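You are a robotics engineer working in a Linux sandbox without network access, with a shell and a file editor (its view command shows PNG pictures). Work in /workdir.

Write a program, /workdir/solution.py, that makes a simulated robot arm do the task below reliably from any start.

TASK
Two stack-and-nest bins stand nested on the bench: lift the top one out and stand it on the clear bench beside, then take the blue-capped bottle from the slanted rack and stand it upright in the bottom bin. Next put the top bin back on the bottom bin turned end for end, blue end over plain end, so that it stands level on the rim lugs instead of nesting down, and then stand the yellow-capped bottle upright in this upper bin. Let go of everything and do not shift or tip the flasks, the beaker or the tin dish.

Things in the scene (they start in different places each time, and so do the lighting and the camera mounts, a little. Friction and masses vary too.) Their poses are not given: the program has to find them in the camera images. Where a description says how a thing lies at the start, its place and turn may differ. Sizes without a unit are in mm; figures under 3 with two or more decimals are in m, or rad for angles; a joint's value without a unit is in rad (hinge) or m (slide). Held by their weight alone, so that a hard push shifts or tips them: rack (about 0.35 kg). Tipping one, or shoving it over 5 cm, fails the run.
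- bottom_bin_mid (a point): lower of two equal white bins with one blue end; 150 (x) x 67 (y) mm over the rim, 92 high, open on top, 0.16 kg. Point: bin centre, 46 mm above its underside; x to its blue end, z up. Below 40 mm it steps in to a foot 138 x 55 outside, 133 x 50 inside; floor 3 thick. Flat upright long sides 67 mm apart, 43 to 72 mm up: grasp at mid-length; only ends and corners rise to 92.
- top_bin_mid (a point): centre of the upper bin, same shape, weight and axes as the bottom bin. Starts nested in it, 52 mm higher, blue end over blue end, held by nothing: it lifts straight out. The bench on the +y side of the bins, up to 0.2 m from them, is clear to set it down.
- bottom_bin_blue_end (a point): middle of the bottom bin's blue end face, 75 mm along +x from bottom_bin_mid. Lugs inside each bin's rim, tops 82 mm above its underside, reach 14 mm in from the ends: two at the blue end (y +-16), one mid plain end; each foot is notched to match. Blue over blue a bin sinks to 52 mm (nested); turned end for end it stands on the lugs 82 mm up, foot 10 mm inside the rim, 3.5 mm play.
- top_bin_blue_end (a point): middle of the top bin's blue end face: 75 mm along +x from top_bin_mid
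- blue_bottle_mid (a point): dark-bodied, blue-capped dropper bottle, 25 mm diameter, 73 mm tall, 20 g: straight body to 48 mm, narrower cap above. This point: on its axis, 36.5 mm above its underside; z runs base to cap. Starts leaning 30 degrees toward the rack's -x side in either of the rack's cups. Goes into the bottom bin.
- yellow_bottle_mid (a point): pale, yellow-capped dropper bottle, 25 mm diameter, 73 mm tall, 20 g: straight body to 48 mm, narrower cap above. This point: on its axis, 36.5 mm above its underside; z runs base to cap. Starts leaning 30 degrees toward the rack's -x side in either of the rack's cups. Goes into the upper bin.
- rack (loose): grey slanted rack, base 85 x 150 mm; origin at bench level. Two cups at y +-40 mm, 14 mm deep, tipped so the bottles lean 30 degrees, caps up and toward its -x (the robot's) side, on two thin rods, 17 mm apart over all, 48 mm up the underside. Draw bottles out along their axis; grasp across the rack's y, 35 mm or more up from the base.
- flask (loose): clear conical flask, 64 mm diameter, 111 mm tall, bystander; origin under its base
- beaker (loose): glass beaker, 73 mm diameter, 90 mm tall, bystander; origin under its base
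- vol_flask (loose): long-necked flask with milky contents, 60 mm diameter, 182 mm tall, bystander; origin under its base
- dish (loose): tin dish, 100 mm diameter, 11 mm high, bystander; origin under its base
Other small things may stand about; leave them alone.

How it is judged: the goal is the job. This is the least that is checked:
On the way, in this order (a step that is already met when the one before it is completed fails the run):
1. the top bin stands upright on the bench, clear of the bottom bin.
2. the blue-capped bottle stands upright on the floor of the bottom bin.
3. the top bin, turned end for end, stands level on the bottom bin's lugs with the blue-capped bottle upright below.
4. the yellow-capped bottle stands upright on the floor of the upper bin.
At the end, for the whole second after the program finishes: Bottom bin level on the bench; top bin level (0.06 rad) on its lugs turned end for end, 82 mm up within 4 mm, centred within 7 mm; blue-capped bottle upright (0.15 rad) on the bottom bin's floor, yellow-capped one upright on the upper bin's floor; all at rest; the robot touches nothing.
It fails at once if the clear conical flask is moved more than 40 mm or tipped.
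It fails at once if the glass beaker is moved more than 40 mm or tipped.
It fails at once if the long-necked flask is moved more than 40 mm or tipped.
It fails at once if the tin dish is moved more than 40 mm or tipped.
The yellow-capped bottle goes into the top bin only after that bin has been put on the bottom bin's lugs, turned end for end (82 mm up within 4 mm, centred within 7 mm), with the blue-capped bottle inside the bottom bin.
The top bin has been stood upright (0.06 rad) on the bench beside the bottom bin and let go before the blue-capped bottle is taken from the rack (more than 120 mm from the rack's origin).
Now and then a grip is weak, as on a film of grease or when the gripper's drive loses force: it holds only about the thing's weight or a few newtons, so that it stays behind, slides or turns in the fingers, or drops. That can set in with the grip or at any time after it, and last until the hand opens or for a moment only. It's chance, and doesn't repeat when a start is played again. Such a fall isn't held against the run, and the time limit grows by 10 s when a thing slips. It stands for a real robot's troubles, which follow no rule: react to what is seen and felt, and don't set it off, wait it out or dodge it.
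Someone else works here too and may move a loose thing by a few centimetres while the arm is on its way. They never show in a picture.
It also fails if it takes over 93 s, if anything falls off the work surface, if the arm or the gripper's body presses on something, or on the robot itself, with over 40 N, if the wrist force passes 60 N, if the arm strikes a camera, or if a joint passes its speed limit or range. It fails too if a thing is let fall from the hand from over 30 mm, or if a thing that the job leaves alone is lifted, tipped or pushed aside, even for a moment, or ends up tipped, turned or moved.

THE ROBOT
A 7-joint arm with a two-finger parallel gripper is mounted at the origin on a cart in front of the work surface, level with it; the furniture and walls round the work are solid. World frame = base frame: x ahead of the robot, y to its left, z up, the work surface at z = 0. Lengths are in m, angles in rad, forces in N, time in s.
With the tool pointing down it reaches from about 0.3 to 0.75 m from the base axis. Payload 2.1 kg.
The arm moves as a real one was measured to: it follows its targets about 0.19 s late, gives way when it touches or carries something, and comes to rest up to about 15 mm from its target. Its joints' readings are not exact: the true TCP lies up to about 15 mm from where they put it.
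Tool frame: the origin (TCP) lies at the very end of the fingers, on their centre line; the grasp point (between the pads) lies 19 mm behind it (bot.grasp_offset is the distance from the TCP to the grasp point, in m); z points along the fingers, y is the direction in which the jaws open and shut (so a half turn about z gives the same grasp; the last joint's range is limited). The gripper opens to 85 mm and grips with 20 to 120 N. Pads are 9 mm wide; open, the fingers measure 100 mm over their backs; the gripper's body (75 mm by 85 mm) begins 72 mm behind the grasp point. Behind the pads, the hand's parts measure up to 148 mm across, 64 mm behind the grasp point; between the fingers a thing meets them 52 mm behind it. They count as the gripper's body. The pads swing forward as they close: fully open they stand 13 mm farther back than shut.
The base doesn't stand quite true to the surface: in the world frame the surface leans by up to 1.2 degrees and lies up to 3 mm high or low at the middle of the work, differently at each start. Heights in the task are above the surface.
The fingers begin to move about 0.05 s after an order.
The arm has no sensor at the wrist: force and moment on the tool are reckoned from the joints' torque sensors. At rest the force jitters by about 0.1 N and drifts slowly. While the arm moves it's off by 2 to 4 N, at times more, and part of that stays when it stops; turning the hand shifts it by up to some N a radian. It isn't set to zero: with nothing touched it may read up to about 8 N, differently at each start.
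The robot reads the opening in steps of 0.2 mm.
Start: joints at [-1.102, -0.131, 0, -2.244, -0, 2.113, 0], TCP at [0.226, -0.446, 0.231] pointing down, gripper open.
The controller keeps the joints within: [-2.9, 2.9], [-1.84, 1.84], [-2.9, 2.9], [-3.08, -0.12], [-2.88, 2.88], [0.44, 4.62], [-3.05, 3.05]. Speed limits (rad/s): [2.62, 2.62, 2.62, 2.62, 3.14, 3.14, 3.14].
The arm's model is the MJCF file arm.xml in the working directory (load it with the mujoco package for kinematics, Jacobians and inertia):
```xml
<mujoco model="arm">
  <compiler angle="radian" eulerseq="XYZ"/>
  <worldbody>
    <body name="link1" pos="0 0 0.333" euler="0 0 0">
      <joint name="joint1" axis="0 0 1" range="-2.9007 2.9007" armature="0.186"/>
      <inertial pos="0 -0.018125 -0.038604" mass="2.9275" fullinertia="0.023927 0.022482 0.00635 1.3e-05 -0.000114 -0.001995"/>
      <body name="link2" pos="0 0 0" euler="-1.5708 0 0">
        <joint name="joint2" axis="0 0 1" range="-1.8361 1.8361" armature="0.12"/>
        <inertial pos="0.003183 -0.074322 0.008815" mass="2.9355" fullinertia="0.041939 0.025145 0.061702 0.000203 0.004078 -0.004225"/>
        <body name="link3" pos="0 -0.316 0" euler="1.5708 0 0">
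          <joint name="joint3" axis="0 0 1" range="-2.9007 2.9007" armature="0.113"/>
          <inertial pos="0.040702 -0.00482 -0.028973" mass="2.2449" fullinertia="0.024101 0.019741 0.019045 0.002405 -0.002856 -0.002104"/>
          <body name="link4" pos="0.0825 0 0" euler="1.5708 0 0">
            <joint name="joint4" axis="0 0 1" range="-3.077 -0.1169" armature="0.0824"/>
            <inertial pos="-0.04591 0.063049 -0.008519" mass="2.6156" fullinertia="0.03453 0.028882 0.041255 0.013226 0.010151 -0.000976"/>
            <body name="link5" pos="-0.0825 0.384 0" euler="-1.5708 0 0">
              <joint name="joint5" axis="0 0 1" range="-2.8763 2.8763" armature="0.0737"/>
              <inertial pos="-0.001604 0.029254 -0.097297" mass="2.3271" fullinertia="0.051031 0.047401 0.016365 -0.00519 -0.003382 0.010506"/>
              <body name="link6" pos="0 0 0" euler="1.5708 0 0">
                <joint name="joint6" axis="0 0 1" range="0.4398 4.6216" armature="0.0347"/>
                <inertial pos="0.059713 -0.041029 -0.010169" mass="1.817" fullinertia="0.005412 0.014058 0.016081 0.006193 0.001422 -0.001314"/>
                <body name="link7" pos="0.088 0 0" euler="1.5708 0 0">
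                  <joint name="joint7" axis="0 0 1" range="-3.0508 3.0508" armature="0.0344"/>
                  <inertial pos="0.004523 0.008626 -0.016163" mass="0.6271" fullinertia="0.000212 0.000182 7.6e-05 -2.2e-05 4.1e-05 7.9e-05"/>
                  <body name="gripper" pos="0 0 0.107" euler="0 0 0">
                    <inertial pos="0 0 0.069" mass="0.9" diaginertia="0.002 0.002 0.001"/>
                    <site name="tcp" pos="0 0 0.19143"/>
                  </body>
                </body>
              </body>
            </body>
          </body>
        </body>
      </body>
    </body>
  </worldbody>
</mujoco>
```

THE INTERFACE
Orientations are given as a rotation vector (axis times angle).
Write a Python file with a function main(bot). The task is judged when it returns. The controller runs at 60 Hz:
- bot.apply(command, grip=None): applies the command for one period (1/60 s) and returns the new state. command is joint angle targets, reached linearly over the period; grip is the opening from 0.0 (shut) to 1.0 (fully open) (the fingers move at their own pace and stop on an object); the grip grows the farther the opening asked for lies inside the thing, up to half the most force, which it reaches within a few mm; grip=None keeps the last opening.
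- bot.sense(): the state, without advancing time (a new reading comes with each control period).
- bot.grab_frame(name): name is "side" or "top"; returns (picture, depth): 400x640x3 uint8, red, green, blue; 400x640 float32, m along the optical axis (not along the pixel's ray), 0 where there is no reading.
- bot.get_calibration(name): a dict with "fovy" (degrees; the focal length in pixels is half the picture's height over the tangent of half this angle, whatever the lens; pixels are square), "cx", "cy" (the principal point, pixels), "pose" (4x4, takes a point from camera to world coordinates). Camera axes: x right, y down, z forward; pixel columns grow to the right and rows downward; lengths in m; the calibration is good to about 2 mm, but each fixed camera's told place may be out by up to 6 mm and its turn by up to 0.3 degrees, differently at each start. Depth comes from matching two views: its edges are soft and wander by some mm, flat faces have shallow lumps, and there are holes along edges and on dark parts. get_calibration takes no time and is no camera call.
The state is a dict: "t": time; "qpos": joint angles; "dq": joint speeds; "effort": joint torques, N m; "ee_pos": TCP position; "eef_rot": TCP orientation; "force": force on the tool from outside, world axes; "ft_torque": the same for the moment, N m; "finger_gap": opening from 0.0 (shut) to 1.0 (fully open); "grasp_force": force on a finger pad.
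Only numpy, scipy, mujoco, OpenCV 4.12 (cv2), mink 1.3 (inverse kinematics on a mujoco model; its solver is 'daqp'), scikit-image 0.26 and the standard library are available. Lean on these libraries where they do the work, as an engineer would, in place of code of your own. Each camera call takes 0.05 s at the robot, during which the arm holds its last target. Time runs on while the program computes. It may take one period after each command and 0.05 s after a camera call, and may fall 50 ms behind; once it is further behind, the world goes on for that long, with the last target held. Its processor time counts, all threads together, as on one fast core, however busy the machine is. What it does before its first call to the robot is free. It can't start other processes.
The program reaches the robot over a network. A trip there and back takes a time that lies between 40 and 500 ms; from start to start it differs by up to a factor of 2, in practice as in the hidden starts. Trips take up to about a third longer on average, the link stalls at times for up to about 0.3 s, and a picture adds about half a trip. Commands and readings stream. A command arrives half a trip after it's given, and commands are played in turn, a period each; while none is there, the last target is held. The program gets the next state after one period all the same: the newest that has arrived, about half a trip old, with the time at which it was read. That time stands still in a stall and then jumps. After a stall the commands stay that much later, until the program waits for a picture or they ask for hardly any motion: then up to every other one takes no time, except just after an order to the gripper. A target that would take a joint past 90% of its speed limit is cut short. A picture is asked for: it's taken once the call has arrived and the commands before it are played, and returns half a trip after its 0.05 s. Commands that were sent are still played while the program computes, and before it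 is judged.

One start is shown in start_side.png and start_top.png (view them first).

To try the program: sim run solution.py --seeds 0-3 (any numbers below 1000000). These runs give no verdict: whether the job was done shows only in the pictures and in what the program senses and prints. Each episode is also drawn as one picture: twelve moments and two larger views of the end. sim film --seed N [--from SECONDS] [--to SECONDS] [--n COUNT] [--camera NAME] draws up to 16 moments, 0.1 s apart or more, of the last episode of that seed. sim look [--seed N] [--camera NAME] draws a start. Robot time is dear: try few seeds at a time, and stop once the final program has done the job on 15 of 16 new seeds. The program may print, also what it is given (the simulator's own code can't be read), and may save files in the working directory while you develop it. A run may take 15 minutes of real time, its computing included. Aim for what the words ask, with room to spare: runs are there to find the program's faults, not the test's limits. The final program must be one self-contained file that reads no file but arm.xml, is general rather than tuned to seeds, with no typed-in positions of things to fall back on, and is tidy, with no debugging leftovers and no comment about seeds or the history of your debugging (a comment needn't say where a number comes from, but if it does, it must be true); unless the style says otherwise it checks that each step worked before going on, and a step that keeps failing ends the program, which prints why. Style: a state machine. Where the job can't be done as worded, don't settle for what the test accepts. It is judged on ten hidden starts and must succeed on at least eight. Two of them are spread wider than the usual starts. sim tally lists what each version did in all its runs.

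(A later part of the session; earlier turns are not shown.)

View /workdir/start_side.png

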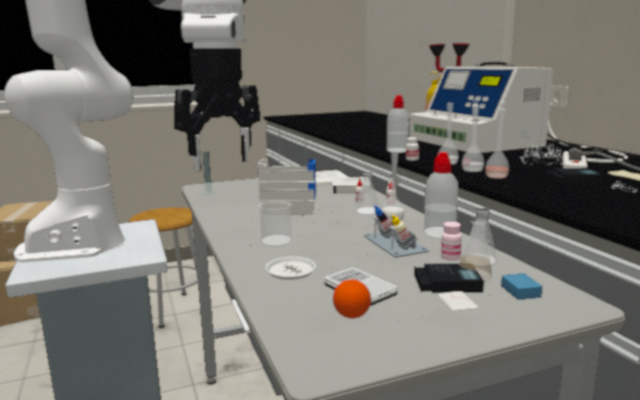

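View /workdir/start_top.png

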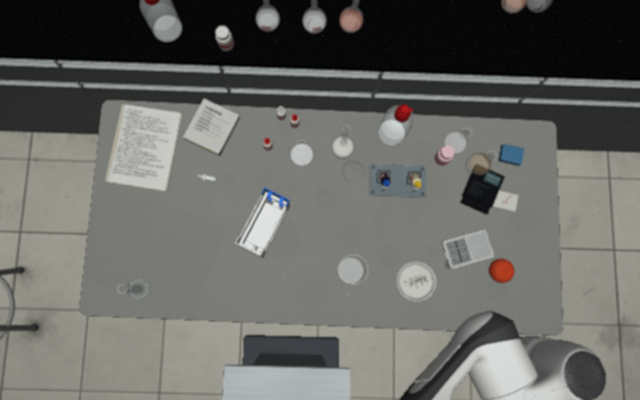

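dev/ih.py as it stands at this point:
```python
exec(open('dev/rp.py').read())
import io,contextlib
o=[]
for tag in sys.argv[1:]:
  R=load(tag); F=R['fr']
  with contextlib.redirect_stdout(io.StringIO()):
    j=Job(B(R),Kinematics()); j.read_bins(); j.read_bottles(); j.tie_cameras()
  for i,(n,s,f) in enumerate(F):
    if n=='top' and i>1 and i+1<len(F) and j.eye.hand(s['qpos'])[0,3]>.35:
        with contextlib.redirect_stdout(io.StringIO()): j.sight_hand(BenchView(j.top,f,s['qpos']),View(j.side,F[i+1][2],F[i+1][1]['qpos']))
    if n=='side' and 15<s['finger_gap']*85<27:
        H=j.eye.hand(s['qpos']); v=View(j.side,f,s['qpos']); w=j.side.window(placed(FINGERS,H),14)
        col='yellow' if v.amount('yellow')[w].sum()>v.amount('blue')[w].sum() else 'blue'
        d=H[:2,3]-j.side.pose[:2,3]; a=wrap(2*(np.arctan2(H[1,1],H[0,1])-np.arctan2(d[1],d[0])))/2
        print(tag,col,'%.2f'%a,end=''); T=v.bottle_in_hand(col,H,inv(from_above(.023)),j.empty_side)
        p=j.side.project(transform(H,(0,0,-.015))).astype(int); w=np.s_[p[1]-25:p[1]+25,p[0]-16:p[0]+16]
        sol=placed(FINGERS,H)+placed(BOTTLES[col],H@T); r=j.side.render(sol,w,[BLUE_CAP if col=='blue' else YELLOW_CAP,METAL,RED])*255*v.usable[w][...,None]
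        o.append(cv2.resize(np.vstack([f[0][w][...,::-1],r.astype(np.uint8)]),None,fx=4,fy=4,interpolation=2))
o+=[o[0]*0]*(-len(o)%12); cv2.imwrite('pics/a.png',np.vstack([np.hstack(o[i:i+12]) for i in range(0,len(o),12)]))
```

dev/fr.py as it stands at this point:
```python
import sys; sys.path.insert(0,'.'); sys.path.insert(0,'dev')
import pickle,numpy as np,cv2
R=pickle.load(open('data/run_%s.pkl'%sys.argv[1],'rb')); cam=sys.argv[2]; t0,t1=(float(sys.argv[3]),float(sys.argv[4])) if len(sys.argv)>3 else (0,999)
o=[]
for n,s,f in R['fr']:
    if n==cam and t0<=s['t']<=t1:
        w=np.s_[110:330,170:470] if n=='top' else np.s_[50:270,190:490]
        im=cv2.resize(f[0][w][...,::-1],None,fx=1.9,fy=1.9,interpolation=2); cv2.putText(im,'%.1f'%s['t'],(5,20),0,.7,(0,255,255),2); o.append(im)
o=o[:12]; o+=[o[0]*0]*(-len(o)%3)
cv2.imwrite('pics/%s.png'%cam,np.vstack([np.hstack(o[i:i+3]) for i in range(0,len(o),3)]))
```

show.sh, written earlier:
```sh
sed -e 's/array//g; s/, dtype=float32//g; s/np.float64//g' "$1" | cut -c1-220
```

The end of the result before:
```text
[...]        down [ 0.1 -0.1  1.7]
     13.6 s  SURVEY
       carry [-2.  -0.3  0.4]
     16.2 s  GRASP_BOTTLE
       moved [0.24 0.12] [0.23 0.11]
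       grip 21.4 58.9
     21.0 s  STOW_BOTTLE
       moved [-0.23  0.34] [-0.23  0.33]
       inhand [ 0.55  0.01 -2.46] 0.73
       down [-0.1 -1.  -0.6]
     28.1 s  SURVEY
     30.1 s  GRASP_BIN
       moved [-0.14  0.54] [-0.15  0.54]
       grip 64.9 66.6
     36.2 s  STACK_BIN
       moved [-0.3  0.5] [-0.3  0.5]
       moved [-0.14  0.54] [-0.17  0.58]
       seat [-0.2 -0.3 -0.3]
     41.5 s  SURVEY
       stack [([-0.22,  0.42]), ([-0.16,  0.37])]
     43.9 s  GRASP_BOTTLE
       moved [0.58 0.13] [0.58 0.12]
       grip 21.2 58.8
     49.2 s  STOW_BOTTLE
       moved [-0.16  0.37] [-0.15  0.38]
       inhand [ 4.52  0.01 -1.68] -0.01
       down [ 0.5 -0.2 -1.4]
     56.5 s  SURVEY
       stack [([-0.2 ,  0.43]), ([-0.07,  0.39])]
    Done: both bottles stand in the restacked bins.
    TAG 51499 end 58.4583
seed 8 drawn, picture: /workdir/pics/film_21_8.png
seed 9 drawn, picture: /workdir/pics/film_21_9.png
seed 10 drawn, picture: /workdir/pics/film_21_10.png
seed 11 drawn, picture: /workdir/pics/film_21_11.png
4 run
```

```bash
cd /workdir && sh dev/show.sh out.txt | sed -n '/^seed 10:/,/^seed 11/p' | grep -e sight -e "cal " -e " s  "; python dev/ih.py 51499 67586 93548 35901 61586; python dev/fr.py 67586 side 0 60
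```

View /workdir/pics/a.png

View /workdir/pics/side.png

```text
       sight [0.56065876 0.04665479 0.122     ] (([-1.02,  1.03]), ([0.44, 0.67]))
       sight [ 0.5525833  -0.24345426  0.06946152] (([-0.86, -0.23]), ([0.49, 0.61]))
       sight [ 0.55833054 -0.16366097  0.06946152] (([-0.72, -0.01]), ([0.57, 0.7 ]))
       cal [ 0.  0.  0.  0.  0.  0.  0. -1.  0. -0. -0.  1. -1.  0.  0. -0.  1.  1.  1.] 1.1
      0.3 s  SURVEY
       sight hand -0.374 (([-0.38, -0.27]), ([0.29, 0.32]))
       sight hand -0.12 (([ 0.18, -2.29]), ([0.28, 0.35]))
       cal [ 0. -2.  0.  3. -0. -0.  0. -0.  1.  2. -0.  2. -0.  1.  2.  1. -0.  1.  1.] 1.3
       sight hand -0.09 (([-0.68,  0.74]), ([0.35, 0.33]))
       cal [ 1. -0.  0.  1.  0. -3.  0. -1.  1.  3. -0.  2. -0.  0.  2.  0. -1.  1. -1.] 1.4
      2.4 s  GRASP_BIN
       sight hand -0.374 (([1.5 , 0.19]), ([0.28, 0.29]))
       sight hand -0.12 (([0.11, 0.04]), ([0.31, 0.64]))
       cal [-1. -4. -0. -2.  3. -2.  0. -1.  1.  1. -1.  3. -1. -1.  2.  3. -0.  1. -2.] 1.8
      8.3 s  PARK_BIN
     15.0 s  SURVEY
       sight hand -0.374 (([-0.21, -0.36]), ([0.31, 0.29]))
       sight hand -0.12 (([-1.19, -1.61]), ([0.45, 1.04]))
       cal [-0. -3. -1. -4.  2. -1. -0. -1.  1.  2. -1.  3. -0. -0.  3.  3. -0.  1. -2.] 2.1
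       sight hand -0.09 (([0.16, 0.3 ]), ([0.43, 0.36]))
       cal [-0. -2. -1. -4.  2. -0. -0. -1.  1.  2. -1.  3. -0. -0.  3.  3. -1.  1. -2.] 2.0
     17.4 s  GRASP_BOTTLE
     22.4 s  STOW_BOTTLE
     29.7 s  SURVEY
     31.8 s  GRASP_BIN
       sight hand -0.374 (([0.73, 0.54]), ([0.3, 0.3]))
       sight hand -0.12 (([ 0.28, -0.47]), ([0.34, 0.58]))
       cal [-1. -4. -0. -7.  3.  1. -0. -2.  2.  2. -1.  3.  1. -0.  3.  4. -1.  1. -3.] 2.4
     38.0 s  STACK_BIN
     43.2 s  SURVEY
       sight hand -0.374 (([-0.01, -0.16]), ([0.32, 0.29]))
       sight hand -0.12 (([-1.87, -4.3 ]), ([0.52, 1.09]))
       cal [-1. -5. -0. -8.  2.  2.  1. -2.  2.  2. -1.  4.  1.  0.  4.  3. -1. -0. -2.] 3.7
       sight hand -0.09 (([0.34, 0.52]), ([0.9 , 0.48]))
       cal [-2. -4. -1. -8.  1.  3.  1. -2.  2.  2. -1.  4.  1.  0.  4.  3. -1.  0. -3.] 3.7
     45.2 s  GRASP_BOTTLE
     49.9 s  STOW_BOTTLE
     56.9 s  SURVEY
51499 blue -0.81   inhand [-1.    0.04 -1.7 ] 0.78
51499 yellow -0.80   inhand [ 3.76 -0.   -0.44] -0.04
67586 blue 0.80   inhand [-0.02  0.02  1.09] 0.49
67586 yellow 0.80   inhand [-0.41 -0.01  1.98] 0.76
93548 blue -0.80   inhand [ 1.05 -0.04 -0.3 ] 0.89
93548 yellow -0.80   inhand [0.28 0.05 1.32] 0.74
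35901 blue -0.81   inhand [-0.77 -0.03 -0.01] 0.74
35901 yellow -0.81   inhand [ 2.74 -0.01  0.65] 0.82
61586 blue 0.80   inhand [ 1.   -0.02  0.44] 0.66
61586 yellow 0.80   inhand [ 1.45 -0.04 -0.64] 0.77
```

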